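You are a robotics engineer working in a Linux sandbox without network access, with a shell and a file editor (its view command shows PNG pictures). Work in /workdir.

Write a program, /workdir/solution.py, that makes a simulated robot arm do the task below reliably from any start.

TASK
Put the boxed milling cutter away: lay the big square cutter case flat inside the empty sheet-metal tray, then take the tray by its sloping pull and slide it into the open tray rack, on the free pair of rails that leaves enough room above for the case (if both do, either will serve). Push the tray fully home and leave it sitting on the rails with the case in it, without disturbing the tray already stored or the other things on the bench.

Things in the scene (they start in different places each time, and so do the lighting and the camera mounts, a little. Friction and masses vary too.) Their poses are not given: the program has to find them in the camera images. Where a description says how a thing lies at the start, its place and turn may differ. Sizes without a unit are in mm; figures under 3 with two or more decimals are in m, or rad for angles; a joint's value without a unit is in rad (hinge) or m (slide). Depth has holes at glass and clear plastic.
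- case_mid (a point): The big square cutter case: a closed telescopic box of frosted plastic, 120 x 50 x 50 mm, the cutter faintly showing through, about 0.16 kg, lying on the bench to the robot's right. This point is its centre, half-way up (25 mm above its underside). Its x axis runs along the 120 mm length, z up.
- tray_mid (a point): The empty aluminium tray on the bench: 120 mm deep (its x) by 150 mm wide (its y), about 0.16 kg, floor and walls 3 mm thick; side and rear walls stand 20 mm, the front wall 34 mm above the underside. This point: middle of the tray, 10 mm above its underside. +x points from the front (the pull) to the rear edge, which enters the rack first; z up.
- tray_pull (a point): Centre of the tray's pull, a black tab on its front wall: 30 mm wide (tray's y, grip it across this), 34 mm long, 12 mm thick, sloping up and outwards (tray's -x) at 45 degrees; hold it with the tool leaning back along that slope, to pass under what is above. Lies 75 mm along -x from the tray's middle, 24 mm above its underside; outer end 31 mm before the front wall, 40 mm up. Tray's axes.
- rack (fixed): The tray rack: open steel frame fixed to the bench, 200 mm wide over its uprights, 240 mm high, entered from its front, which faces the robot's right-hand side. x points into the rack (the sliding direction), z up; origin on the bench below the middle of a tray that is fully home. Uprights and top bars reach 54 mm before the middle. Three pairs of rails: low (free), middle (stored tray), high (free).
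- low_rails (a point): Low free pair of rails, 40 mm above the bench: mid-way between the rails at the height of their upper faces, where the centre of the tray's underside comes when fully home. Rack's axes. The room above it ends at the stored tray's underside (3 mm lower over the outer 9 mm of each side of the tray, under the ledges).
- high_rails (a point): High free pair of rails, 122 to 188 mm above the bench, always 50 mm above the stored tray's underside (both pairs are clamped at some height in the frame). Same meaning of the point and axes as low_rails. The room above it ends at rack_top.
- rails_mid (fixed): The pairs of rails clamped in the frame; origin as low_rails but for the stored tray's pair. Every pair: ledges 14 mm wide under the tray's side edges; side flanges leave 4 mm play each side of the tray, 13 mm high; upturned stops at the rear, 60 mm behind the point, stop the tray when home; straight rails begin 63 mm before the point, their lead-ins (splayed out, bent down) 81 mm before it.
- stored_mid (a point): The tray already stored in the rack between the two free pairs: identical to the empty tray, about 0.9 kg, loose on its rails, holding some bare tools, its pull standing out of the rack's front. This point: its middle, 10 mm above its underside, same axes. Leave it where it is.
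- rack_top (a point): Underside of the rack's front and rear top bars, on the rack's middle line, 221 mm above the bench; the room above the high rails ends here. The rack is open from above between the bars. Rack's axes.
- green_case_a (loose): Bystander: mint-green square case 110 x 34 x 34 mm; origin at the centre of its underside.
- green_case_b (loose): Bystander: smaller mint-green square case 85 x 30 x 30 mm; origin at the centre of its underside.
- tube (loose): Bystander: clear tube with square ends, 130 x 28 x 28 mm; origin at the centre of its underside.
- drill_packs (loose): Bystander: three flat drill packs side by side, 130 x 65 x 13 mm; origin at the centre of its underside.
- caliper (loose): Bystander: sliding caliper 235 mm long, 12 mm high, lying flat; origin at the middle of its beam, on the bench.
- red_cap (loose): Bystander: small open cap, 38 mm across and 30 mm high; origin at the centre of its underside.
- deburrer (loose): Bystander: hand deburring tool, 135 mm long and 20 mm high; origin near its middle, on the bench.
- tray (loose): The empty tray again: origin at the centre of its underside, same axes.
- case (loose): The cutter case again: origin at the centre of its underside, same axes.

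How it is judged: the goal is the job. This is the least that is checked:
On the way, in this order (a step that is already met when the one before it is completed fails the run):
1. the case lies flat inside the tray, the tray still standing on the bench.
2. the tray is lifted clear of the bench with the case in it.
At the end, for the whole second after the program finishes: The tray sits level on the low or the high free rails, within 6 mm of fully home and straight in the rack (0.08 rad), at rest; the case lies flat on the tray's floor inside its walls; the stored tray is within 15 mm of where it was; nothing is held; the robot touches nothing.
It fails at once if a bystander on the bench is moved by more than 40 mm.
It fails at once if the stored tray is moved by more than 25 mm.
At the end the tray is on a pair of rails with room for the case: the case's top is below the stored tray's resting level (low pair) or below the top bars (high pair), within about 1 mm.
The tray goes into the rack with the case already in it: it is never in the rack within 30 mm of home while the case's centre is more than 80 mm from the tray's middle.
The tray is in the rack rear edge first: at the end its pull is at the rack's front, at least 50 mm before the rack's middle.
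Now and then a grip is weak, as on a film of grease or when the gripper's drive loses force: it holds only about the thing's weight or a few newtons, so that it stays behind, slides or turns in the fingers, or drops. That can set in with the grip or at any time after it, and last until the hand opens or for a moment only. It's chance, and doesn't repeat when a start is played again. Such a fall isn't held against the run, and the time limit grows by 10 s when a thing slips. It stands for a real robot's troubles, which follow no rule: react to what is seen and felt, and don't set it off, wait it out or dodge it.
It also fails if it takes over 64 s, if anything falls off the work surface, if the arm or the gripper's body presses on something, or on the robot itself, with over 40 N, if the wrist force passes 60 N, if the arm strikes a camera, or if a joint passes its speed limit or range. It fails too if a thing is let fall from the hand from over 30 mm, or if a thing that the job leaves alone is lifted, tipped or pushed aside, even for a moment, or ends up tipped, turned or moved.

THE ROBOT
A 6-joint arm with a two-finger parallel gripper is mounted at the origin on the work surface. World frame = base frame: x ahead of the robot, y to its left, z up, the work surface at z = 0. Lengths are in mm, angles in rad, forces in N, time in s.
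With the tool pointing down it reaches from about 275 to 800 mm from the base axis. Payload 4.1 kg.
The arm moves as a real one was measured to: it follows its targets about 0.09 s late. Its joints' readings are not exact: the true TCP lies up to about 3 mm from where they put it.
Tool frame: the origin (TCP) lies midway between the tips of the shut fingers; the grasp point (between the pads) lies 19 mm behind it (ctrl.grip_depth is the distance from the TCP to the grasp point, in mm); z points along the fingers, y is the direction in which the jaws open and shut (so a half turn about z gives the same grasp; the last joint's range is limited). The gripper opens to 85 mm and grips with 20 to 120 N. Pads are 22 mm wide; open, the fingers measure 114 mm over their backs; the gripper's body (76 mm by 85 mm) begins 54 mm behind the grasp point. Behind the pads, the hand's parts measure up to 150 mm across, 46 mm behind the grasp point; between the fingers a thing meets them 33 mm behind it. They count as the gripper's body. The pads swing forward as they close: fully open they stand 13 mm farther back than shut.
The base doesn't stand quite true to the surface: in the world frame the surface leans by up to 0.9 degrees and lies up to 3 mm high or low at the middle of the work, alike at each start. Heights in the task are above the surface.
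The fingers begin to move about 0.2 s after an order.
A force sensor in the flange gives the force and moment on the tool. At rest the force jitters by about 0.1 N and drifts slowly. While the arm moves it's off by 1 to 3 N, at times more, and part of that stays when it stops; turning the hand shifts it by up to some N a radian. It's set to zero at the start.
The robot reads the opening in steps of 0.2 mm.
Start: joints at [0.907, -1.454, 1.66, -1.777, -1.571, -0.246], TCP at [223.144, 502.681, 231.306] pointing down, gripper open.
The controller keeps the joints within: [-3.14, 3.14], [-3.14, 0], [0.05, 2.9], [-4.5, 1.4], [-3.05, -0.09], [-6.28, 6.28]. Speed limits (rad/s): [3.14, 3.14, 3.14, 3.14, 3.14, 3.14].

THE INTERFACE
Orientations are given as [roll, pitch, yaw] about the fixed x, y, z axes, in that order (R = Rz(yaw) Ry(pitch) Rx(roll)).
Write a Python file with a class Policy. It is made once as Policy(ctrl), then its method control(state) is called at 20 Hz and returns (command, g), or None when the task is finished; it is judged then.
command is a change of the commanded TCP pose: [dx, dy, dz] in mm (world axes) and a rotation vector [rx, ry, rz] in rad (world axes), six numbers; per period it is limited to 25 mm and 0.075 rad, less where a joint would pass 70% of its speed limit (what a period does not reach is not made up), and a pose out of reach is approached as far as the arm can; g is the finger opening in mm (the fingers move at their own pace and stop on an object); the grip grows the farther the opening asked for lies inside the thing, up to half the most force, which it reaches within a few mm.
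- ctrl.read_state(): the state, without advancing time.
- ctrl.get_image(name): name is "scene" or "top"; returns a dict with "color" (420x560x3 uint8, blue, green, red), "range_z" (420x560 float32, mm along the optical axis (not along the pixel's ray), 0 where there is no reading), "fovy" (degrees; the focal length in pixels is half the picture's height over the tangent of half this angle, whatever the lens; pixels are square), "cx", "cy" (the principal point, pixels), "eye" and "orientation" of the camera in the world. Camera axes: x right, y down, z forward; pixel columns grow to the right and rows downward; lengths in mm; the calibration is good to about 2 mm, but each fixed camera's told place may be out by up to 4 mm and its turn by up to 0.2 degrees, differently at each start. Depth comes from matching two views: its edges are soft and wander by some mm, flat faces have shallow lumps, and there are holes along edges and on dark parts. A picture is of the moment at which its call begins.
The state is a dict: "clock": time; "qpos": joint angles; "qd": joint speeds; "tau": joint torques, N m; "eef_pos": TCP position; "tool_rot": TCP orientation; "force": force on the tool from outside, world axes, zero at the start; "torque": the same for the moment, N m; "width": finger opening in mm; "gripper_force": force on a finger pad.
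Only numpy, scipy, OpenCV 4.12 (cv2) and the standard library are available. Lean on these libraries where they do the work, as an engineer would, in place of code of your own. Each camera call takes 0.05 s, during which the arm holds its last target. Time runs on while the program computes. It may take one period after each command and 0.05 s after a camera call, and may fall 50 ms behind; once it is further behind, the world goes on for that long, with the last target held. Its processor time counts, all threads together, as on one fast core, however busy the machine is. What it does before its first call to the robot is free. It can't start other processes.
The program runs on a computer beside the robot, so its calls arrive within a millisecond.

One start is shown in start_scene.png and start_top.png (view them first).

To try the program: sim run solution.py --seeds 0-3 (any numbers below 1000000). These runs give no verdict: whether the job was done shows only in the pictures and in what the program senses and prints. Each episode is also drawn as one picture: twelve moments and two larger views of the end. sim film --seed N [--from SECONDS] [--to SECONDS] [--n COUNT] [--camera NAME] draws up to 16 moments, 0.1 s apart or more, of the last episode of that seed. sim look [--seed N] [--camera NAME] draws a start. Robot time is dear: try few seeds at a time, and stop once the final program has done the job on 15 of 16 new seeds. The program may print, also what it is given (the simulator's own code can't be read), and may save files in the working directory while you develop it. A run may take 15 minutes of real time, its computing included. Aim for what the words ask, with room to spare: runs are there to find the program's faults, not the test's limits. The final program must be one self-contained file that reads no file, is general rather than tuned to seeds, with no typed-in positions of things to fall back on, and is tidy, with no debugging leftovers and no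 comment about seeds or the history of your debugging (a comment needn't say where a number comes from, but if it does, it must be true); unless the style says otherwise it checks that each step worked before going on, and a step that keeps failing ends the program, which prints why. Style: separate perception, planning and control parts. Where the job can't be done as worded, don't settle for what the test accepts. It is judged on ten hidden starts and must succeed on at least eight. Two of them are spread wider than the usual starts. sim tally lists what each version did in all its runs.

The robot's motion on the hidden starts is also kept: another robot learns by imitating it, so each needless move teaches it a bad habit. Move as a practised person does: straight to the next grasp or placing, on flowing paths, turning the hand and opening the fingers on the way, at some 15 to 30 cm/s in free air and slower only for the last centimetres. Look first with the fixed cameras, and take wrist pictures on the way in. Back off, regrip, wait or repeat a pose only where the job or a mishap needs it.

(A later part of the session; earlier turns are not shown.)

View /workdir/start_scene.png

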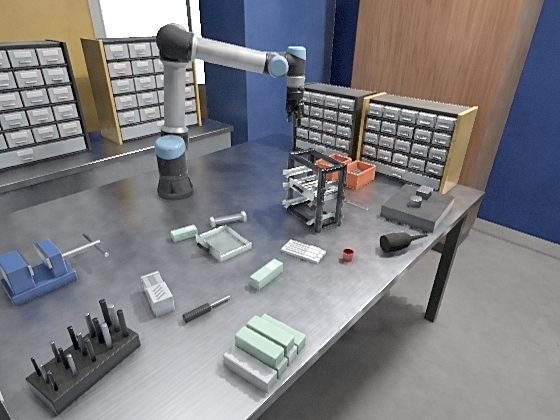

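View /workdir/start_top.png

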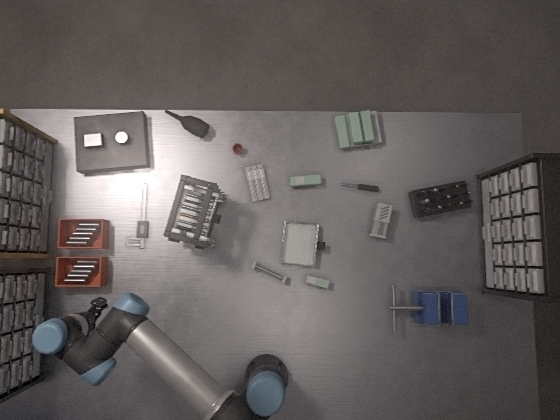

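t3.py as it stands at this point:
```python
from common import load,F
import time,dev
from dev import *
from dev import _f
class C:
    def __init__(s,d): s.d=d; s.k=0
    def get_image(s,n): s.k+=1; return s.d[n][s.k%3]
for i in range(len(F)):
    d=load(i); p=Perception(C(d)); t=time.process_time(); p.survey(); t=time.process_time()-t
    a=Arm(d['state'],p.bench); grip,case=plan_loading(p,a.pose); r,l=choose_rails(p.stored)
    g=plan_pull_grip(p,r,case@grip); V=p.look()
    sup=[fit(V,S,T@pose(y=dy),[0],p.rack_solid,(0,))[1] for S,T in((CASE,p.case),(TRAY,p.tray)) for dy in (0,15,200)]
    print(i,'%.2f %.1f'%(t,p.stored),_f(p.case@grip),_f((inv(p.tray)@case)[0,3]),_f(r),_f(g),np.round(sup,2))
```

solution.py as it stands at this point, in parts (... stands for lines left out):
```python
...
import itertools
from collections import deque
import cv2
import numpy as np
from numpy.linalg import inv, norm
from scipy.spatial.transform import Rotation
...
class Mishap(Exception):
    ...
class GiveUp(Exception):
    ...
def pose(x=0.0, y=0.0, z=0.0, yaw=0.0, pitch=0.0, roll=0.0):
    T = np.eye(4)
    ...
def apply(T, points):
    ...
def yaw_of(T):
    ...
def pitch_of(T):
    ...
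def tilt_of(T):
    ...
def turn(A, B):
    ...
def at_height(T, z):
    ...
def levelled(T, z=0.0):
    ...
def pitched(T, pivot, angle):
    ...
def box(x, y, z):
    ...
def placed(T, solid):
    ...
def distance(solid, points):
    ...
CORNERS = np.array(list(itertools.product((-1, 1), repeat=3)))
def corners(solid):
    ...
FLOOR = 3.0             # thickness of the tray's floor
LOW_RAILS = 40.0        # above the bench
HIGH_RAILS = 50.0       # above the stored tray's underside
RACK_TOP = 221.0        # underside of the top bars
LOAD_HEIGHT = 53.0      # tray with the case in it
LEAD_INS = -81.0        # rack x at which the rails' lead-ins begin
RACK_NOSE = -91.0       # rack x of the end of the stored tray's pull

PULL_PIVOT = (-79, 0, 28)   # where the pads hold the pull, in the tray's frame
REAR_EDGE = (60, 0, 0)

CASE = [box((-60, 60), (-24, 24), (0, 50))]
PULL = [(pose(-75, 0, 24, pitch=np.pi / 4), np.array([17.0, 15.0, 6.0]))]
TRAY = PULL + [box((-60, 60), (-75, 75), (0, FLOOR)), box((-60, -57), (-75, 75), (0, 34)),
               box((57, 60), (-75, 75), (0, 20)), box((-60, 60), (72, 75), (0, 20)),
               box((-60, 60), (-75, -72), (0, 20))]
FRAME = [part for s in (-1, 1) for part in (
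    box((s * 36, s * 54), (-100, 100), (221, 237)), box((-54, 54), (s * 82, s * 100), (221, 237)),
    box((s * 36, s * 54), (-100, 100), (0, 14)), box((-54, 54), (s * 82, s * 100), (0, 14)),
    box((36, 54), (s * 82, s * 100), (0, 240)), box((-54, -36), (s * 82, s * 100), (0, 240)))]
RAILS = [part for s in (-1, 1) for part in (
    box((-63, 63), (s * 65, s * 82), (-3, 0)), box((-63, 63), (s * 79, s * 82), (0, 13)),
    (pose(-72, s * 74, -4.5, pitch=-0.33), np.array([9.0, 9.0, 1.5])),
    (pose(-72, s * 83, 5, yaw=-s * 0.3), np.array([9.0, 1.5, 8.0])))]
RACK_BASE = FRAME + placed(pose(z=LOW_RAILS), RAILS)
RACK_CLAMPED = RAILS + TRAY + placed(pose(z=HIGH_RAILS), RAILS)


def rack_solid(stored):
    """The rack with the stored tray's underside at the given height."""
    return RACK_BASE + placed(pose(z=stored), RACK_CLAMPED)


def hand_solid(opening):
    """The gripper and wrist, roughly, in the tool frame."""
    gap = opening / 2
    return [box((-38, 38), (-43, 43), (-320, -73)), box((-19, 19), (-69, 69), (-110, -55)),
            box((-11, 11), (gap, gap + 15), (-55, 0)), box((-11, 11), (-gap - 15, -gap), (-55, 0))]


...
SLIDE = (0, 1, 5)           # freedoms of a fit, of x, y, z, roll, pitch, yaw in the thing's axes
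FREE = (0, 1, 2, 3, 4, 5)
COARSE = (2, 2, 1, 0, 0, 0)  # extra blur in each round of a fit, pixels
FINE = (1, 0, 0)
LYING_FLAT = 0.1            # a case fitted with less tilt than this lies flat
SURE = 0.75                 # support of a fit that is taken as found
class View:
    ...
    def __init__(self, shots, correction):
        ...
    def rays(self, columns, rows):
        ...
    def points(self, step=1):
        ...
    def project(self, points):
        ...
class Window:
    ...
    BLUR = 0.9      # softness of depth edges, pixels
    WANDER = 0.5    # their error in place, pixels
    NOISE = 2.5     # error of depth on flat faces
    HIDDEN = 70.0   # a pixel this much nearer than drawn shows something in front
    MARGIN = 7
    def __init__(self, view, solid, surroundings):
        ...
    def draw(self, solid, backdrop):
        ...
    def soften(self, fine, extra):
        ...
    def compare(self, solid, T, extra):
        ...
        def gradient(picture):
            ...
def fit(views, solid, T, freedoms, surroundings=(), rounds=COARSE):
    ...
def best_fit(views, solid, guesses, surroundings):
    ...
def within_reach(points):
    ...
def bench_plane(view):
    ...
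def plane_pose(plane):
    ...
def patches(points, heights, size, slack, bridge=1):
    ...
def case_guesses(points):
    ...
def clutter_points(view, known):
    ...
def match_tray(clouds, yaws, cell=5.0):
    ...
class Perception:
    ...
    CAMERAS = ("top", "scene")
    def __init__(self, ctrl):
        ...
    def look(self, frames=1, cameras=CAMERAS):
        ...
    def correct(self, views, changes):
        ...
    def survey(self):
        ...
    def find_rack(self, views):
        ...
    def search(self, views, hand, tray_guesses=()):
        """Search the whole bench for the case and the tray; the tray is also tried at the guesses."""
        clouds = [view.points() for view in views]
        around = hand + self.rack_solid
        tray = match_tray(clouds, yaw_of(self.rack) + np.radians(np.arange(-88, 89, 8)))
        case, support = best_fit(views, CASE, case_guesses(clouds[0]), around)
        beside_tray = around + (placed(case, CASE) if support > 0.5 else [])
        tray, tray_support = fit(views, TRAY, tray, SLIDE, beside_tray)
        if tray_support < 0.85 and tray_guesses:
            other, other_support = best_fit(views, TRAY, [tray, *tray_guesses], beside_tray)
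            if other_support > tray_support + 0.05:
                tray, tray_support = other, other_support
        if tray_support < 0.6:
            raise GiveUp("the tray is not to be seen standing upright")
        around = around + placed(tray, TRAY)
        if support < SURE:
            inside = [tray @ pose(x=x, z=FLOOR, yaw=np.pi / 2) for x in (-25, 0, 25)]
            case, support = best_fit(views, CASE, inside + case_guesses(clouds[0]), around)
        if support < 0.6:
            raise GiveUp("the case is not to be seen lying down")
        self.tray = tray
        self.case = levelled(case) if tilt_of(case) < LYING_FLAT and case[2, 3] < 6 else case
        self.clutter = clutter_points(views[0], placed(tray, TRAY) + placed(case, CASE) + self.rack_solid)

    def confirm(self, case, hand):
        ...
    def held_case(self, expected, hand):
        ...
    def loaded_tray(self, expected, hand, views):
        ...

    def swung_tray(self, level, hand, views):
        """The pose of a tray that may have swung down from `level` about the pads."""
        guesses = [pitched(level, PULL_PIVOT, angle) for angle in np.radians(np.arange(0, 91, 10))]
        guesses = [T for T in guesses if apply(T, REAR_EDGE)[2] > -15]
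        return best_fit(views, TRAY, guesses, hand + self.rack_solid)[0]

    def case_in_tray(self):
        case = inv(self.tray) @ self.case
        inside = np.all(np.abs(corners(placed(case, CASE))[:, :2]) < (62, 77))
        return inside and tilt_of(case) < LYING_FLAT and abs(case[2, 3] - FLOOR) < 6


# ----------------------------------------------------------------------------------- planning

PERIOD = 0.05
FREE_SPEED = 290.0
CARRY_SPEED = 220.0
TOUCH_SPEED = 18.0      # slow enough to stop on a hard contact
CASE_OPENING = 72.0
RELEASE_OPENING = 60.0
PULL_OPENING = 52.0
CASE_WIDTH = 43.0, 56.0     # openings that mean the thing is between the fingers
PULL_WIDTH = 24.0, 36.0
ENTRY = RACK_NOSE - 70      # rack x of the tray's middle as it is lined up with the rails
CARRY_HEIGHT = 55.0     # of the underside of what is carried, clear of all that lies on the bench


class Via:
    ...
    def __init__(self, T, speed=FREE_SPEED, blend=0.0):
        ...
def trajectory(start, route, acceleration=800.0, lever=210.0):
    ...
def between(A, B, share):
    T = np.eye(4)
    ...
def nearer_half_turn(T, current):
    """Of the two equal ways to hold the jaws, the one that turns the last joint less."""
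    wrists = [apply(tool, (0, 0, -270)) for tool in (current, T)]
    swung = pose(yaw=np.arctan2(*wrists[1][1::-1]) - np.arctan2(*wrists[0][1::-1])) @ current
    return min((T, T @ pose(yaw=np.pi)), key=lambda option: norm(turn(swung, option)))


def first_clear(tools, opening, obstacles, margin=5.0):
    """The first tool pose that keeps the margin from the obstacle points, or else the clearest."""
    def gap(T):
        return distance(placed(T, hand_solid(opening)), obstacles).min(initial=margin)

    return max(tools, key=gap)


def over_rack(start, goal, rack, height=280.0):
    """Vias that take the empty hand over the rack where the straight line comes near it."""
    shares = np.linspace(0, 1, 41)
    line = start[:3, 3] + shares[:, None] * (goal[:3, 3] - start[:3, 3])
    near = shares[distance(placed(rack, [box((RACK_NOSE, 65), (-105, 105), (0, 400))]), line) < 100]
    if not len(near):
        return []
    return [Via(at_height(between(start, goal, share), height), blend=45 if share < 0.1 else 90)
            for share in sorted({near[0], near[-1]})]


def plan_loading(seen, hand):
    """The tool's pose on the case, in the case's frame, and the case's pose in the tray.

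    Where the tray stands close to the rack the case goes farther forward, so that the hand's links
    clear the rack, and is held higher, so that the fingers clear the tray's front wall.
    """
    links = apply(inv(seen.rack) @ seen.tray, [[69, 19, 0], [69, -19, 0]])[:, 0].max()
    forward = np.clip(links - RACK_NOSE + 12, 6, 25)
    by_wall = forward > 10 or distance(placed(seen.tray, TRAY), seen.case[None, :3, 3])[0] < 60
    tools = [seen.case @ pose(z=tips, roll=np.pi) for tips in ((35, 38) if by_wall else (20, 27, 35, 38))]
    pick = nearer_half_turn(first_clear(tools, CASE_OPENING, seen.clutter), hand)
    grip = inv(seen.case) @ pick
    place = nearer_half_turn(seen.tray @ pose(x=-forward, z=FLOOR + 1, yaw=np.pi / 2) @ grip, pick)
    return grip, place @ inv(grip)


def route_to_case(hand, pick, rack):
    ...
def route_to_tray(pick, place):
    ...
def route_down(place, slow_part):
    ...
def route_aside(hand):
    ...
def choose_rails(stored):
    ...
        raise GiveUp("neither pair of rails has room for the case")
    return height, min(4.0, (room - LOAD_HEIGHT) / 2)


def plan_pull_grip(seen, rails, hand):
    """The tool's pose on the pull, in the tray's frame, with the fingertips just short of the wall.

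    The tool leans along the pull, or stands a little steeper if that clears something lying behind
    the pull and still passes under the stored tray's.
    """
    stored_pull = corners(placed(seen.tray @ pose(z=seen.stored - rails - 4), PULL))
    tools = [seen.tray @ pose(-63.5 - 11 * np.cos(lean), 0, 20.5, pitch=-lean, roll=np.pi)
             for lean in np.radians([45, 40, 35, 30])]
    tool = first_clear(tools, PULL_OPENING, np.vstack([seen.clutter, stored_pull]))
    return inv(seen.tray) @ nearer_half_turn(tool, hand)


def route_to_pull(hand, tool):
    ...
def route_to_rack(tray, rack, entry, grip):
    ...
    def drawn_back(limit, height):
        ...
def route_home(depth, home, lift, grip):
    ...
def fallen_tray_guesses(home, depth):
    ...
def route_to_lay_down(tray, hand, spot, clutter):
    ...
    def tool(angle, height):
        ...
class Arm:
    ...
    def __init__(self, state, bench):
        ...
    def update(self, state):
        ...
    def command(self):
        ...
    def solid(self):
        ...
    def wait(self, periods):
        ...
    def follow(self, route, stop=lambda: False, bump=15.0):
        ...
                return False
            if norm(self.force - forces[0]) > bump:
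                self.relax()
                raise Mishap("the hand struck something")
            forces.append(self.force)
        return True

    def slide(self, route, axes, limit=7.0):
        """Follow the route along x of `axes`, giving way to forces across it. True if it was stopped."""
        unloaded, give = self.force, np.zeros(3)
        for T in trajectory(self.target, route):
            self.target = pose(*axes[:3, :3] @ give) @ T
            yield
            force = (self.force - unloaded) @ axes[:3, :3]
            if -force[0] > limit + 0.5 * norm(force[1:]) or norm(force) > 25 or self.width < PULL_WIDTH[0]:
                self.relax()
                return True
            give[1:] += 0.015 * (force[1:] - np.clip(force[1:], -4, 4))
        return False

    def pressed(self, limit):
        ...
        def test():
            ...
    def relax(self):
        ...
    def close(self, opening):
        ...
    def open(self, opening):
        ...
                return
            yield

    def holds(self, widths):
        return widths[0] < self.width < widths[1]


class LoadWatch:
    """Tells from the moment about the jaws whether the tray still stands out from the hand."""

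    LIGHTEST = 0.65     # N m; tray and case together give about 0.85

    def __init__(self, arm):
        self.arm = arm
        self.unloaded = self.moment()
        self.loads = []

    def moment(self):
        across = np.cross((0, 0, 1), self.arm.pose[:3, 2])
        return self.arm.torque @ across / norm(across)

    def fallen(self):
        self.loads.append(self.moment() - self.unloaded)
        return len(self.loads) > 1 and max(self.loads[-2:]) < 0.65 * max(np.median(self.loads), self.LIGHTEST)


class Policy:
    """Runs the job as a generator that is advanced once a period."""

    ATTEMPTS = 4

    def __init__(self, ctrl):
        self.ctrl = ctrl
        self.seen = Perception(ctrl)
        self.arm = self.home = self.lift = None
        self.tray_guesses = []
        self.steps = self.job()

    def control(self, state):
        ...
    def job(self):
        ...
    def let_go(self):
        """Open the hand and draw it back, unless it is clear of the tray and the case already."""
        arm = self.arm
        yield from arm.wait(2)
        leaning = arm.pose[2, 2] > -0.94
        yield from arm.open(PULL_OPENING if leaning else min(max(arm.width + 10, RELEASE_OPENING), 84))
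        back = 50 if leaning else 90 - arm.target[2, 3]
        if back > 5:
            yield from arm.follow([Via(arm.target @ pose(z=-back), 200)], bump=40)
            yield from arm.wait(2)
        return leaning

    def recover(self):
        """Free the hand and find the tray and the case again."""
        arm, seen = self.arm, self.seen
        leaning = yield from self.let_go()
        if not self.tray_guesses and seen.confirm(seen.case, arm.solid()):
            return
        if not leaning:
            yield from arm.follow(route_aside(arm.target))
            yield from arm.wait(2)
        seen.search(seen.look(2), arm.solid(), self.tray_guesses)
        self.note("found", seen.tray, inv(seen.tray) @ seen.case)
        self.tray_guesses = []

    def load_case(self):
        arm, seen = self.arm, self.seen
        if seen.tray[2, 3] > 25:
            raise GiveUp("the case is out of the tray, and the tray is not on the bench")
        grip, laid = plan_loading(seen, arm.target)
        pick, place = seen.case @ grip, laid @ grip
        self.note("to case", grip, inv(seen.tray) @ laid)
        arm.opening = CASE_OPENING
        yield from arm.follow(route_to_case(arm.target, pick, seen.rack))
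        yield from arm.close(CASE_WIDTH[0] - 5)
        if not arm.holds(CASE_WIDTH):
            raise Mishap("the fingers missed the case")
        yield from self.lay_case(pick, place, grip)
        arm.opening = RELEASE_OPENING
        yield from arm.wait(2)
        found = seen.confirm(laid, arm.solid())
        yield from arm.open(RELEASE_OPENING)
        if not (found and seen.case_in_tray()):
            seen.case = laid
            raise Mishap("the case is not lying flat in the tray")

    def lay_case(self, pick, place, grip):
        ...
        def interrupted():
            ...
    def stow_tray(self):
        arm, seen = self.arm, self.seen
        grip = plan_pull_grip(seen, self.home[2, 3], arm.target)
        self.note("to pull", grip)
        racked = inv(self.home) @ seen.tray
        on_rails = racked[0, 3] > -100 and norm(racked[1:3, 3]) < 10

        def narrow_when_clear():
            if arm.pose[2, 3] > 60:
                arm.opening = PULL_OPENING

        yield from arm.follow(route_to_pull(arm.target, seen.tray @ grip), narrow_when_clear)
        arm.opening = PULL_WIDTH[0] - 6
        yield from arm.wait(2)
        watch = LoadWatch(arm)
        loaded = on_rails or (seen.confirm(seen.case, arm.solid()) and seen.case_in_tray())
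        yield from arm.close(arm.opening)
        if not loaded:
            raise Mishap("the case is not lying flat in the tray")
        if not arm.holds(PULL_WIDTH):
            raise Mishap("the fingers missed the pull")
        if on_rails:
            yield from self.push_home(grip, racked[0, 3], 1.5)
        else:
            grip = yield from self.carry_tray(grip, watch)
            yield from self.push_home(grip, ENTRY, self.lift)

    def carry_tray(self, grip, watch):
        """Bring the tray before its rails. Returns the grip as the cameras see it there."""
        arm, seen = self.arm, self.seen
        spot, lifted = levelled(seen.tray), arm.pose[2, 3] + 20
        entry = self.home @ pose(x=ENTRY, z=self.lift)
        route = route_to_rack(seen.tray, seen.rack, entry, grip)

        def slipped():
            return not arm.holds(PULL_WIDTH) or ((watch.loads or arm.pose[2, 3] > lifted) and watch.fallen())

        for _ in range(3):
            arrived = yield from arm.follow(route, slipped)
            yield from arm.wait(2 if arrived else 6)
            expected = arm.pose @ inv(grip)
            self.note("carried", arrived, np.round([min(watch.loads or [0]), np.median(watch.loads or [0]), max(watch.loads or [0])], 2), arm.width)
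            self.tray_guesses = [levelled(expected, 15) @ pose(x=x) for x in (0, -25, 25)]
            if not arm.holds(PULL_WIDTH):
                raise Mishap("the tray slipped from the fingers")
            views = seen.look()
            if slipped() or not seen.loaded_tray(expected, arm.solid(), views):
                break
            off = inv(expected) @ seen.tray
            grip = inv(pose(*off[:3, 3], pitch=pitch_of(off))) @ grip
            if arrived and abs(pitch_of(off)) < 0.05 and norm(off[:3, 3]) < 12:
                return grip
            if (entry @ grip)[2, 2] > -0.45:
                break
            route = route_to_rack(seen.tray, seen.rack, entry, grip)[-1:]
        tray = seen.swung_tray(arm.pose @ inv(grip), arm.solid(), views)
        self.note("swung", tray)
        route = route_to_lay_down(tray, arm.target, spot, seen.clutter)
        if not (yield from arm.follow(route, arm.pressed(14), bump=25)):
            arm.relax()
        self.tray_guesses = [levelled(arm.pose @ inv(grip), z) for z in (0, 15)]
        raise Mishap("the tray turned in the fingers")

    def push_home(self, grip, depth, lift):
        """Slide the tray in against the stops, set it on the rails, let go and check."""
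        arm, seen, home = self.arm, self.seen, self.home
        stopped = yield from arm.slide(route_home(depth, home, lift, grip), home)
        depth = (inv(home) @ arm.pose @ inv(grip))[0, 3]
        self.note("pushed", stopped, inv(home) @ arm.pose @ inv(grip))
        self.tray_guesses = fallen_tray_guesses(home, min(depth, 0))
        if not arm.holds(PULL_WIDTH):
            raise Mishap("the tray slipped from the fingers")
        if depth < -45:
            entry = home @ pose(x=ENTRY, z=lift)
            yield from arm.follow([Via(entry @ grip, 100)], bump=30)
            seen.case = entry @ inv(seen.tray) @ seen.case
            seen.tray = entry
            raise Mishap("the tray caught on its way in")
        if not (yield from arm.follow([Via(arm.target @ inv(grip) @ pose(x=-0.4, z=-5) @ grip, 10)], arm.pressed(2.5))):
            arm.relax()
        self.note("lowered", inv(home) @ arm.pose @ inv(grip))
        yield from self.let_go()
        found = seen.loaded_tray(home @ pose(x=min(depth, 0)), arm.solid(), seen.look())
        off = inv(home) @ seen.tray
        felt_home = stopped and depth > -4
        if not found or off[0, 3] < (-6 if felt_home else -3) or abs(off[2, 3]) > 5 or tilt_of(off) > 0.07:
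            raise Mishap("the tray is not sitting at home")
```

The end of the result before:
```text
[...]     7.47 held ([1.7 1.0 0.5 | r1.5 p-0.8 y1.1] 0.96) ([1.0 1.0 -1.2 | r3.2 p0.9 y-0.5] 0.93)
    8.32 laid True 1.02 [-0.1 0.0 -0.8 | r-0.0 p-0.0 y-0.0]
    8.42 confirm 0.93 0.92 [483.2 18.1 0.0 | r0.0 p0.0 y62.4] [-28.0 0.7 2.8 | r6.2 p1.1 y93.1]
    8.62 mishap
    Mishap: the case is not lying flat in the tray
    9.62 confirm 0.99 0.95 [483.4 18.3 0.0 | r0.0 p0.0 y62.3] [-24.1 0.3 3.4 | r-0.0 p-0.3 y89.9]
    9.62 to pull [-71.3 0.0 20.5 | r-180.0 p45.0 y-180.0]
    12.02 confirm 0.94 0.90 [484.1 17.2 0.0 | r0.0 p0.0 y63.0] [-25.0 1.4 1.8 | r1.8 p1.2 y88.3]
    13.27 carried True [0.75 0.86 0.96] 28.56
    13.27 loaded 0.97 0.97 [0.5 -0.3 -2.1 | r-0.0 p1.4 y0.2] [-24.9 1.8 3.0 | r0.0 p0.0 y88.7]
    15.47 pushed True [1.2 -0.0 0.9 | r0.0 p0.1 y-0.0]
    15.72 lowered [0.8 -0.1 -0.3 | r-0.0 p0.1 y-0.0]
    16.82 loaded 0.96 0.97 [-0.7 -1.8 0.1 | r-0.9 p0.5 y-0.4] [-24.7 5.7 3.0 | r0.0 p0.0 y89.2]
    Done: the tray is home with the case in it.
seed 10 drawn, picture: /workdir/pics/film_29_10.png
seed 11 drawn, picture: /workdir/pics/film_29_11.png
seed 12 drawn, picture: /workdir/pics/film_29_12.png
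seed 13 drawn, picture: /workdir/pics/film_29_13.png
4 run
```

```bash
cd /workdir; cat > t4.py <<'E'
import pickle,glob,sys
from dev import *
from dev import _f
np.set_printoptions(precision=1,suppress=True,linewidth=200)
for f in sorted(glob.glob('data/r_*')):
    L=pickle.load(open(f,'rb'))
    if abs(L['notes'][0][1][1]-76.4)<.1: break
class C:
    k=-1
    def get_image(s,n): s.k+=1; return L['img'][s.k][2]
p=Perception(C()); p.survey()
q=apply(inv(p.tray),p.clutter); q=q[(q[:,0]>-125)&(q[:,0]<-60)&(abs(q[:,1])<60)]
print(q[np.argsort(-q[:,0])][:25])
for s in L['st']:
    if 11.1<s['clock']<11.7: print(s['clock'],apply(inv(p.tray),s['pose'][:3,3]),s['force']@p.tray[:3,:3],s['torque']@p.tray[:3,:3],s['width'])
T=[]
for k,v in ((0,0),(3,1),(len(L['img'])-2,0),(len(L['img'])-1,1)):
    im=L['img'][k][2]; V=View([im],p.corrections[v]); u,w=V.project(apply(p.tray,[-80,0,20])).astype(int)
    T.append(cv2.resize(im['color'][w-35:w+35,u-35:u+35],None,fx=7,fy=7,interpolation=cv2.INTER_CUBIC))
cv2.imwrite('v.png',np.hstack(T))
E
python3 t4.py
```

View /workdir/v.png

```text
[[ -97.9  -22.    23.6]
 [ -97.9  -14.8   31.2]
 [ -98.   -18.4   27.1]
 [ -98.4  -11.4   29.1]
 [ -98.4   -7.8   31.9]
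 [ -98.7   -4.3   31.4]
 [ -99.2   -0.9   29.3]
 [ -99.7    2.5   25.6]
 [-100.8    5.7   14.2]
 [-101.2  -15.    34.5]
 [-101.2  -18.6   30.1]
 [-101.7  -11.6   31.5]
 [-101.7   -8.    34.4]
 [-101.8  -22.5   18.6]
 [-102.3   -4.7   30.4]
 [-102.6   -1.2   29.4]
 [-103.4    2.1   22.8]
 [-104.4    5.4   13.1]
 [-104.7  -15.3   33.7]
 [-104.8  -19.    28.6]
 [-104.9  -22.6   24.3]
 [-105.2   -8.3   34.5]
 [-105.3  -12.    29.8]
 [-105.5   -4.9   34.3]
 [-106.    -1.5   31.7]]
11.1083 [-119.    -0.1   69.5] [-1.3  1.2  0.6] [0.  1.2 0. ] 52.02
11.1583 [-113.8   -0.    63.2] [0.1 0.8 1.1] [ 0.   1.2 -0. ] 52.02
11.2083 [-107.2    0.1   56. ] [-0.7 -0.   0.2] [0.  1.2 0. ] 52.02
11.2583 [-100.5    0.3   49.4] [-0.4 -0.4 -0.3] [-0.   1.2 -0. ] 52.02
11.3083 [-94.8   0.4  43.9] [ 0.5  0.  -0.1] [-0.   1.2 -0. ] 52.02
11.3583 [-90.5   0.5  39.6] [0.8 0.4 0.4] [ 0.   1.2 -0. ] 52.02
11.4083 [-87.1   0.5  36.3] [-0.   0.8  0.2] [-0.   1.2 -0. ] 52.02
11.4583 [-84.3   0.2  33.6] [-3.8 -1.3 26.1] [-1.  -2.8 -0.4] 52.02
11.5083 [-82.3  -1.   32.3] [-0.7 -5.  36.4] [-1.9 -5.2 -0.8] 52.02
11.5583 [-83.   -0.7  33. ] [-2.1 -0.8 13.9] [-0.6 -0.9 -0.3] 52.02
11.6083 [-84.2  -0.5  33.7] [-2.4 -0.4  9.8] [-0.3 -0.1 -0.1] 52.02
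11.6583 [-84.9  -0.2  34.3] [-1.4  0.2  4.5] [-0.1  0.7 -0. ] 52.02
```

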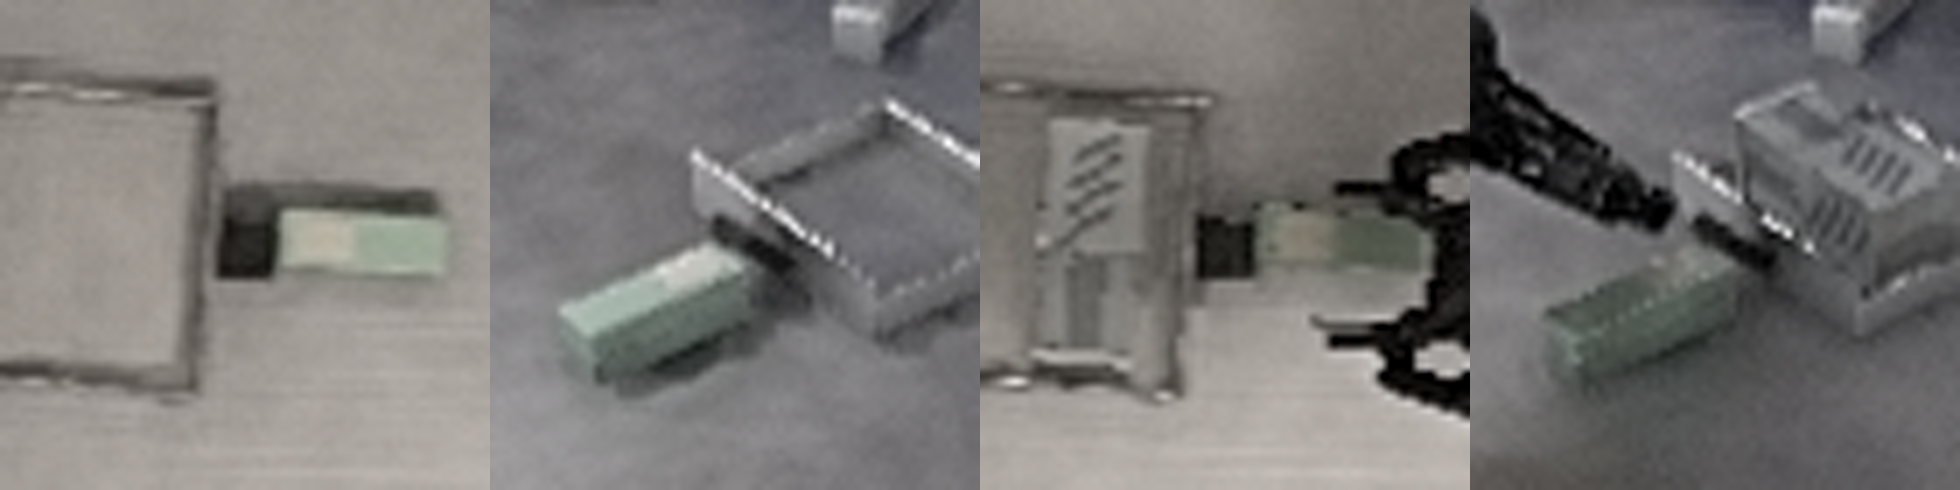

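```bash
cd /workdir; cat > ed.py <<'E'
s=open('/workdir/solution.py').read()
def sub(a,b,new):
    global s
    i=s.index(a); j=s.index(b,i+1) if b else len(s)
    s=s[:i]+new+s[j:]
def rep(a,b):
    global s
    assert s.count(a)==1,(s.count(a),a)
    s=s.replace(a,b)
def save():
    open('/workdir/solution.py','w').write(s); open('/workdir/dev.py','w').write(s+open('/workdir/devtail.py').read())
E
python3 - <<'E'
from ed import *
sub('def hand_solid','# -------','''def hand_solid(opening, closed_to=None):
    """The gripper and wrist, roughly, in the tool frame, with the room the fingers sweep as they close."""
    outer, inner = opening / 2, (closed_to or opening) / 2
    parts = [box((-38, 38), (-43, 43), (-320, -73)), box((-19, 19), (-69, 69), (-110, -55))]
    for s in (-1, 1):
        parts += [box((-11, 11), (s * inner, s * (outer + 12)), (-37, 0)),
                  box((-14, 14), (s * inner, s * (outer + 28)), (-55, -37))]
    return parts


''')
sub('def first_clear','def over_rack','''def first_clear(tools, hand, *obstacles):
    """The first tool pose that keeps each (points, margin) obstacle at its margin, or else the best."""
    def spare(T):
        return min(distance(placed(T, hand), points).min(initial=margin) - margin for points, margin in obstacles)

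    return max(tools, key=spare)


''')
rep("first_clear(tools, CASE_OPENING, seen.clutter)","first_clear(tools, hand_solid(CASE_OPENING), (seen.clutter, CLUTTER_MARGIN))")
sub('    The tool leans along the pull, or','    return inv(seen.tray) @ nearer','''    The tool leans along the pull. It stands steeper and holds less of the pull only as far as needed
    to clear something lying behind the pull, and only while it still passes under the stored tray's.
    """
    options = [(45, 0), (45, 2), (35, 0), (35, 3), (40, 6), (25, 0), (25, 3), (35, 6), (25, 6)]
    tools = [seen.tray @ pose(-63.5 - 11 * np.cos(np.radians(lean)), 0, 20.5 + higher,
                              pitch=-np.radians(lean), roll=np.pi) for lean, higher in options]
    stored_pull = corners(placed(seen.tray @ pose(z=seen.stored - rails - 4), PULL))
    tool = first_clear(tools, hand_solid(PULL_OPENING, 30), (seen.clutter, CLUTTER_MARGIN), (stored_pull, 4.0))
''')
rep("CASE_WIDTH = 43.0","CLUTTER_MARGIN = 9.0    # covers the cameras' error and the rounding of edges in depth\nCASE_WIDTH = 43.0")
sub('    def case_in_tray','# -------','''    def case_in_tray(self):
        """Whether the case lies on the tray's floor; resting on a wall would raise its middle by 8 mm."""
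        case = inv(self.tray) @ self.case
        inside = np.all(np.abs(corners(placed(levelled(case), CASE))[:, :2]) < (63, 78))
        return inside and tilt_of(case) < 0.25 and abs(apply(case, (0, 0, 25))[2] - 25 - FLOOR) < 5


''')
sub('''        around = around + placed(tray, TRAY)
        if support < SURE''','''        if support < 0.6''','''        if support < SURE:
            inside = [fit(views, CASE, tray @ pose(x=x, z=FLOOR, yaw=np.pi / 2), SLIDE, around + placed(tray, TRAY))
                      for x in (-25, 0, 25)]
            case, support = max([(case, support), *inside], key=lambda entry: entry[1])
''')
rep('''        if not (yield from arm.follow([Via(arm.target @ inv(grip) @ pose(x=-0.4, z=-5) @ grip, 10)], arm.pressed(2.5))):
            arm.relax()
''','''        yield from arm.wait(1)
        yield from arm.feel([Via(arm.target @ inv(grip) @ pose(x=-0.6, z=-5) @ grip, 12)], 2.5)
''')
rep('''        if not (yield from arm.follow(route, arm.pressed(14), bump=25)):
            arm.relax()
''','''        yield from arm.feel(route, 14)
''')
rep('''    def slide(self''','''    def feel(self, route, limit):
        """Follow the route down until the hand is pushed up with the given force."""
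        if not (yield from self.follow(route, self.pressed(limit), bump=35)):
            self.relax()

    def slide(self''')
rep('''        yield from arm.wait(2)
        leaning =''','''        leaning =''')
rep('''        leaning = yield from self.let_go()''','''        yield from arm.wait(3)
        leaning = yield from self.let_go()''')
rep("limit=7.0","limit=5.5")
save()
E
OMP_NUM_THREADS=1 python3 t3.py | awk '{print $1,$5,$6,$11,$12,$13,$15,$18}'; python3 - <<'E'
import glob,pickle
for i,f in enumerate(sorted(glob.glob('/workdir/data/r_*'))): print(i,pickle.load(open(f,'rb'))['notes'][0][1][1])
E
```

```text
0 -240.1 20.0 -6.00 40.00 [-71.3 20.5 p45.0
1 -398.7 20.0 -6.00 40.00 [-71.3 20.5 p45.0
2 -399.9 20.0 -6.00 40.00 [-71.3 20.5 p45.0
3 -331.1 20.0 -6.00 148.45 [-71.3 20.5 p45.0
4 -270.2 20.0 -6.00 133.90 [-71.3 20.5 p45.0
5 -398.3 20.0 -6.00 153.18 [-71.3 20.5 p45.0
6 -397.2 20.0 -6.00 128.02 [-71.3 20.5 p45.0
7 -315.3 20.0 -6.00 40.00 [-71.3 20.5 p45.0
8 -287.0 20.0 -6.00 122.17 [-71.3 20.5 p45.0
9 -298.7 20.0 -6.00 150.78 [-71.3 20.5 p45.0
10 -256.7 20.0 -6.00 40.00 [-71.3 20.5 p45.0
11 -429.8 20.0 -6.00 126.44 [-73.5 26.5 p25.0
12 -330.2 20.0 -6.00 40.00 [-71.3 20.5 p45.0
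13 -432.3 35.0 -25.00 40.00 [-71.3 20.5 p45.0
14 -210.6 20.0 -6.00 40.00 [-71.3 20.5 p45.0
15 -224.5 20.0 -6.00 40.00 [-71.3 20.5 p45.0
16 -285.2 20.0 -6.00 40.00 [-71.3 20.5 p45.0
17 -435.3 20.0 -6.00 150.00 [-72.5 20.5 p35.0
18 -366.9 20.0 -6.00 40.00 [-71.3 20.5 p45.0
19 -376.8 20.0 -6.00 40.00 [-71.3 20.5 p45.0
20 -354.0 20.0 -6.00 128.22 [-71.3 20.5 p45.0
21 -383.8 20.0 -6.00 149.84 [-71.3 20.5 p45.0
22 -375.3 20.0 -6.00 40.00 [-71.3 20.5 p45.0
23 -351.6 20.0 -6.00 135.75 [-71.3 20.5 p45.0
0 111.71911536321456
1 76.39553532407895
2 116.07615167867348
3 111.91236559641365
4 117.33809899089063
```

```bash
cd /workdir; python3 - <<'E'
from ed import *
sub('class LoadWatch','class Policy','''class LoadWatch:
    """Tells from the wrist's moment whether the tray still stands out level from the hand."""

    LIGHTEST = 2.4      # tray and case together weigh about 3.1 N

    def __init__(self, arm, grip):
        self.arm = arm
        self.lever = abs(apply(grip, WRIST)[0]) / 1000
        self.unloaded = self.moment()
        self.weights = []

    def moment(self):
        across = np.cross((0, 0, 1), self.arm.pose[:3, 2])
        return self.arm.torque @ across / norm(across)

    def fallen(self):
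        self.weights.append((self.moment() - self.unloaded) / self.lever)
        usual = max(np.median(self.weights), self.LIGHTEST)
        return len(self.weights) > 1 and max(self.weights[-2:]) < 0.65 * usual


''')
rep("LoadWatch(arm)","LoadWatch(arm, grip)")
s2=None
import ed
ed.s=ed.s.replace("watch.loads","watch.weights").replace("(0, 0, -270)","WRIST")
rep("REAR_EDGE = (60, 0, 0)\n","REAR_EDGE = (60, 0, 0)\nWRIST = (0, 0, -270)        # in the tool frame\n")
rep('''        leaning = arm.pose[2, 2] > -0.94
        yield from arm.open(PULL_OPENING if leaning else min(max(arm.width + 10, RELEASE_OPENING), 84))
        back = 50 if leaning else 90 - arm.target[2, 3]
''','''        yield from arm.open(PULL_OPENING if self.at_pull else RELEASE_OPENING)
        back = 50 if self.at_pull else 90 - arm.target[2, 3]
''')
rep('''            yield from arm.wait(2)
        return leaning
''','''            yield from arm.wait(2)
''')
rep("leaning = yield from self.let_go()","yield from self.let_go()")
rep("if not leaning:","if not self.at_pull:")
rep("        self.tray_guesses = []\n        self.steps","        self.at_pull = False\n        self.tray_guesses = []\n        self.steps")
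rep("        arm.opening = CASE_OPENING\n","        arm.opening, self.at_pull = CASE_OPENING, False\n")
rep("        yield from arm.follow(route_to_pull(","        self.at_pull = True\n        yield from arm.follow(route_to_pull(")
save()
E
sim run dev.py --seeds 10-11;  sim run dev.py --seeds 14-17
```

```text
seed 10: ran (19.02 s, 0.32 s of it while the program computed)
  peaks (forces smoothed over 0.04 s; joint_speed as a share of its limit): {'wrist_N': 17.19, 'joint_speed': 0.38}
  printed:
    0.00 start 117.34 [561.2 283.4 0.0 | r0.0 p0.0 y64.1] [438.9 8.2 0.0 | r0.0 p0.0 y103.9] [448.9 -256.8 0.0 | r0.0 p0.0 y22.6] 40.00
    0.00 to case [0.0 0.0 20.0 | r180.0 p0.0 y0.0] [-6.0 0.0 4.0 | r0.0 p0.0 y-90.0]
    5.02 laid False None [-54.0 253.3 -36.0 | r0.0 p-0.0 y-8.6]
    5.02 mishap
    Mishap: the case slipped from the fingers
    5.92 confirm 0.96 0.95 [438.9 8.8 0.0 | r0.0 p0.0 y104.2] [-256.6 55.1 -1.0 | r0.8 p-3.9 y-84.2]
    5.92 to case [0.0 0.0 20.0 | r180.0 p0.0 y0.0] [-6.0 0.0 4.0 | r0.0 p0.0 y-90.0]
    8.67 held ([-1.2 2.9 -0.4 | r1.5 p1.3 y-0.8] 0.94) ([0.2 5.6 -10.9 | r7.0 p-2.2 y1.6] 0.53)
    9.37 laid False 2.06 [0.3 0.2 -3.9 | r-0.0 p0.1 y0.0]
    9.47 confirm 0.94 0.92 [439.6 8.4 0.0 | r0.0 p0.0 y103.4] [-7.3 -2.5 3.5 | r-3.4 p-0.7 y-91.5]
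    9.67 to pull [-71.3 -0.0 20.5 | r-180.0 p45.0 y-180.0]
    12.27 confirm 0.92 0.92 [438.8 9.8 0.0 | r0.0 p0.0 y103.8] [-5.3 -1.6 1.9 | r-1.5 p-3.7 y-92.1]
    14.22 carried True [2.73 3.1  3.28] 28.73
    14.22 loaded 0.91 0.94 [-0.4 2.5 -1.3 | r0.3 p0.9 y0.5] [-5.1 -1.4 3.0 | r0.0 p0.0 y-91.9]
    16.37 pushed True [0.4 0.0 0.8 | r0.1 p0.1 y-0.0]
    16.62 lowered [0.0 -0.1 -0.3 | r0.1 p0.1 y-0.1]
    17.62 loaded 0.97 0.97 [-0.8 -1.0 0.1 | r-1.6 p-0.0 y0.3] [-3.1 1.4 3.0 | r0.0 p0.0 y-91.1]
    Done: the tray is home with the case in it.
seed 11: stopped at 17.83 s: the arm or the gripper's body pressed on something with over 40 N (arm upper on rack_c12) (17.83 s, 0.57 s of it while the program computed)
  peaks (forces smoothed over 0.04 s; joint_speed as a share of its limit): {'wrist_N': 53.66, 'joint_speed': 0.7}
  printed:
    0.00 start 76.40 [434.1 285.7 0.0 | r0.0 p0.0 y60.9] [433.5 -28.5 0.0 | r0.0 p0.0 y84.5] [473.7 -429.6 0.0 | r0.0 p0.0 y166.6] 126.40
    0.00 to case [0.0 0.0 20.0 | r-180.0 p0.0 y-180.0] [-6.0 0.0 4.0 | r0.0 p0.0 y90.0]
    7.18 held ([-0.2 1.6 0.8 | r0.0 p-1.5 y2.2] 0.95) ([1.9 -1.1 -5.6 | r-5.3 p-6.0 y3.4] 0.59)
    8.03 laid True 0.71 [-0.1 -0.0 -0.8 | r0.0 p-0.0 y0.0]
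    8.13 confirm 0.92 0.92 [432.4 -29.6 0.0 | r0.0 p0.0 y84.7] [-10.0 -1.6 2.8 | r5.3 p3.2 y89.3]
    8.28 to pull [-73.5 0.0 26.5 | r-180.0 p25.0 y-180.0]
    10.78 confirm 0.96 0.93 [434.2 -28.7 0.0 | r0.0 p0.0 y85.5] [-7.6 -0.1 2.3 | r-2.6 p3.4 y87.8]
    12.93 carried True [2.54 3.3  4.03] 28.05
    12.93 loaded 0.99 0.98 [-1.0 0.0 -4.0 | r0.8 p1.6 y-2.0] [-8.3 1.0 3.0 | r0.0 p0.0 y88.6]
    13.38 pushed True [-142.4 -0.1 3.3 | r0.0 p0.2 y-0.0]
    13.53 mishap
    Mishap: the hand struck something
    14.68 found [369.6 158.2 0.0 | r0.0 p0.0 y52.8] [397.6 -339.4 3.2 | r0.1 p13.7 y14.8]
    14.68 to case [0.0 -0.0 35.0 | r-180.0 p0.0 y-180.0] [-25.0 0.0 4.0 | r0.0 p0.0 y90.0]
seed 10 drawn, picture: /workdir/pics/film_31_10.png
seed 11 drawn, picture: /workdir/pics/film_31_11.png
2 run
seed 14: ran (17.31 s, 0.31 s of it while the program computed)
  peaks (forces smoothed over 0.04 s; joint_speed as a share of its limit): {'wrist_N': 21.58, 'joint_speed': 0.27}
  printed:
    0.00 start 122.97 [559.2 239.7 0.0 | r0.0 p0.0 y82.1] [643.9 -152.8 0.0 | r0.0 p0.0 y76.7] [397.2 -210.7 0.0 | r0.0 p0.0 y174.2] 40.00
    0.00 to case [0.0 -0.0 20.0 | r-180.0 p0.0 y-180.0] [-6.0 0.0 4.0 | r0.0 p0.0 y90.0]
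    5.91 held ([2.3 -2.0 0.4 | r-0.4 p-2.3 y0.2] 0.95) ([3.5 -2.3 -4.3 | r-0.9 p-5.4 y-0.4] 0.55)
    6.76 laid True 2.11 [-0.2 -0.0 -0.7 | r0.0 p-0.0 y-0.0]
    6.86 confirm 0.96 0.92 [644.0 -152.2 0.0 | r0.0 p0.0 y76.1] [-6.8 0.8 2.7 | r5.0 p-0.1 y89.9]
    7.01 to pull [-71.3 -0.0 20.5 | r-180.0 p45.0 y-180.0]
    9.61 confirm 0.97 0.91 [643.8 -153.2 0.0 | r0.0 p0.0 y77.0] [-4.7 0.1 3.1 | r1.6 p1.5 y88.9]
    11.81 carried True [ 0.58  3.73 10.18] 28.73
    11.81 loaded 0.94 0.95 [-3.6 4.8 -15.1 | r0.2 p9.5 y0.8] [-3.6 0.6 3.0 | r0.0 p0.0 y87.3]
    12.46 carried True [ 0.58  3.73 10.18] 28.73
    12.46 loaded 0.97 0.97 [-0.6 0.3 -0.6 | r-0.3 p0.4 y0.9] [-2.9 0.1 3.0 | r0.0 p0.0 y87.5]
    14.66 pushed True [1.1 0.1 0.8 | r0.0 p0.1 y0.0]
    14.91 lowered [0.7 -0.0 -0.1 | r-0.0 p0.1 y0.0]
    15.91 loaded 0.99 0.98 [-0.2 1.7 -2.2 | r0.0 p1.8 y0.8] [-3.3 -0.3 3.0 | r0.0 p0.0 y87.7]
    Done: the tray is home with the case in it.
seed 15: ran (16.21 s, 0.26 s of it while the program computed)
  peaks (forces smoothed over 0.04 s; joint_speed as a share of its limit): {'wrist_N': 10.63, 'joint_speed': 0.36}
  printed:
    0.00 start 119.20 [490.1 205.9 0.0 | r0.0 p0.0 y61.1] [443.3 -6.0 0.0 | r0.0 p0.0 y70.9] [562.6 -224.4 0.0 | r0.0 p0.0 y32.2] 40.00
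    0.00 to case [0.0 0.0 20.0 | r180.0 p0.0 y0.0] [-6.0 0.0 4.0 | r0.0 p0.0 y-90.0]
    6.31 held ([-3.4 1.9 0.8 | r1.2 p2.3 y1.7] 0.95) ([-4.0 1.6 -6.3 | r1.7 p3.6 y2.7] 0.52)
    7.16 laid True 2.10 [-0.1 -0.0 -0.8 | r0.0 p-0.0 y-0.0]
    7.26 confirm 0.90 0.80 [441.9 -5.2 0.0 | r0.0 p0.0 y71.2] [-8.4 1.2 3.3 | r-7.6 p0.5 y-89.2]
    7.41 to pull [-71.3 0.0 20.5 | r-180.0 p45.0 y-180.0]
    10.01 confirm 0.93 0.91 [442.6 -6.5 0.0 | r0.0 p0.0 y71.3] [-5.7 2.5 2.0 | r-5.4 p-0.3 y-90.8]
    11.51 carried True [3.01 3.22 3.55] 28.73
    11.51 loaded 0.95 0.96 [0.8 0.8 -2.0 | r-0.5 p1.5 y-0.9] [-5.2 2.7 3.0 | r0.0 p0.0 y-90.9]
    13.61 pushed True [-0.2 0.1 1.0 | r0.0 p0.1 y-0.0]
    13.86 lowered [-0.5 0.1 -0.0 | r0.0 p0.1 y-0.0]
    14.81 loaded 0.95 0.95 [-1.4 1.3 0.7 | r0.8 p-0.0 y-0.8] [-1.5 1.6 3.0 | r0.0 p0.0 y-95.9]
    Done: the tray is home with the case in it.
seed 16: ran (16.65 s, 0.3 s of it while the program computed)
  peaks (forces smoothed over 0.04 s; joint_speed as a share of its limit): {'wrist_N': 13.28, 'joint_speed': 0.33}
  printed:
    0.00 start 115.94 [669.1 214.3 0.0 | r0.0 p0.0 y77.2] [534.7 -21.1 0.0 | r0.0 p0.0 y63.7] [406.6 -285.1 0.0 | r0.0 p0.0 y4.7] 40.00
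    0.00 to case [-0.0 -0.0 20.0 | r180.0 p0.0 y0.0] [-6.0 -0.0 4.0 | r0.0 p0.0 y-90.0]
    6.24 held ([0.3 0.6 -1.5 | r1.0 p1.4 y-0.1] 0.96) ([-1.5 1.6 -3.9 | r2.5 p6.2 y0.4] 0.69)
    7.09 laid True 3.37 [-0.2 0.0 -0.7 | r-0.0 p-0.0 y-0.0]
    7.19 confirm 0.96 0.91 [535.1 -21.0 0.0 | r0.0 p0.0 y64.6] [-8.6 -0.1 4.2 | r-4.0 p-0.2 y-93.0]
    7.34 to pull [-71.3 0.0 20.5 | r-180.0 p45.0 y-180.0]
    9.94 confirm 0.97 0.92 [534.5 -20.1 0.0 | r0.0 p0.0 y63.7] [-9.1 -1.1 1.9 | r-2.3 p-1.4 y-92.0]
    11.64 carried True [2.9  3.33 3.5 ] 28.73
    11.64 loaded 0.97 0.96 [-0.1 0.5 -2.4 | r0.3 p0.6 y-0.8] [-8.1 -0.6 3.0 | r0.0 p0.0 y-91.5]
    13.84 pushed True [1.1 -0.1 0.8 | r0.0 p0.1 y-0.0]
    14.19 lowered [0.5 -0.2 -1.2 | r-0.0 p0.2 y-0.0]
    15.19 loaded 0.92 0.96 [0.0 -2.0 -2.8 | r-2.7 p1.3 y-1.0] [-7.9 0.4 3.0 | r0.0 p0.0 y-92.3]
    Done: the tray is home with the case in it.
seed 17: ran (17.28 s, 0.33 s of it while the program computed)
  peaks (forces smoothed over 0.04 s; joint_speed as a share of its limit): {'wrist_N': 12.55, 'joint_speed': 0.26}
  printed:
    0.00 start 99.88 [470.3 137.4 0.0 | r0.0 p0.0 y69.6] [456.3 -78.2 0.0 | r0.0 p0.0 y53.2] [508.9 -435.4 0.0 | r0.0 p0.0 y152.2] 149.88
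    0.00 to case [0.0 0.0 20.0 | r-180.0 p0.0 y-180.0] [-6.0 0.0 4.0 | r0.0 p0.0 y90.0]
    7.23 held ([0.5 0.1 1.4 | r-0.0 p-1.3 y-0.1] 0.94) ([2.7 -0.7 -9.0 | r-0.8 p-8.5 y-0.2] 0.38)
    8.08 laid True 0.05 [-0.2 0.0 -0.8 | r-0.0 p-0.0 y-0.0]
    8.18 confirm 0.96 0.90 [454.8 -77.1 0.0 | r0.0 p0.0 y53.2] [-4.7 -1.9 3.3 | r-1.3 p2.6 y88.9]
    8.33 to pull [-72.5 0.0 20.5 | r-180.0 p35.0 y-180.0]
    10.88 confirm 0.95 0.92 [456.8 -78.2 0.0 | r0.0 p0.0 y53.4] [-3.7 0.3 2.2 | r-3.5 p0.6 y90.3]
    12.53 carried True [2.71 3.47 3.94] 28.73
    12.53 loaded 0.99 0.99 [1.6 -0.7 -2.6 | r0.2 p0.5 y-1.4] [-4.9 -0.3 3.0 | r0.0 p0.0 y89.3]
    14.58 pushed True [-0.7 0.0 1.1 | r0.0 p0.1 y0.0]
    14.93 lowered [-1.2 0.0 -1.0 | r-0.0 p0.1 y0.0]
    15.88 loaded 0.94 0.96 [-2.0 2.2 0.3 | r1.5 p0.5 y1.4] [-6.4 -0.1 3.0 | r0.0 p0.0 y89.0]
    Done: the tray is home with the case in it.
seed 14 drawn, picture: /workdir/pics/film_35_14.png
seed 15 drawn, picture: /workdir/pics/film_35_15.png
seed 16 drawn, picture: /workdir/pics/film_35_16.png
seed 17 drawn, picture: /workdir/pics/film_35_17.png
4 run
```

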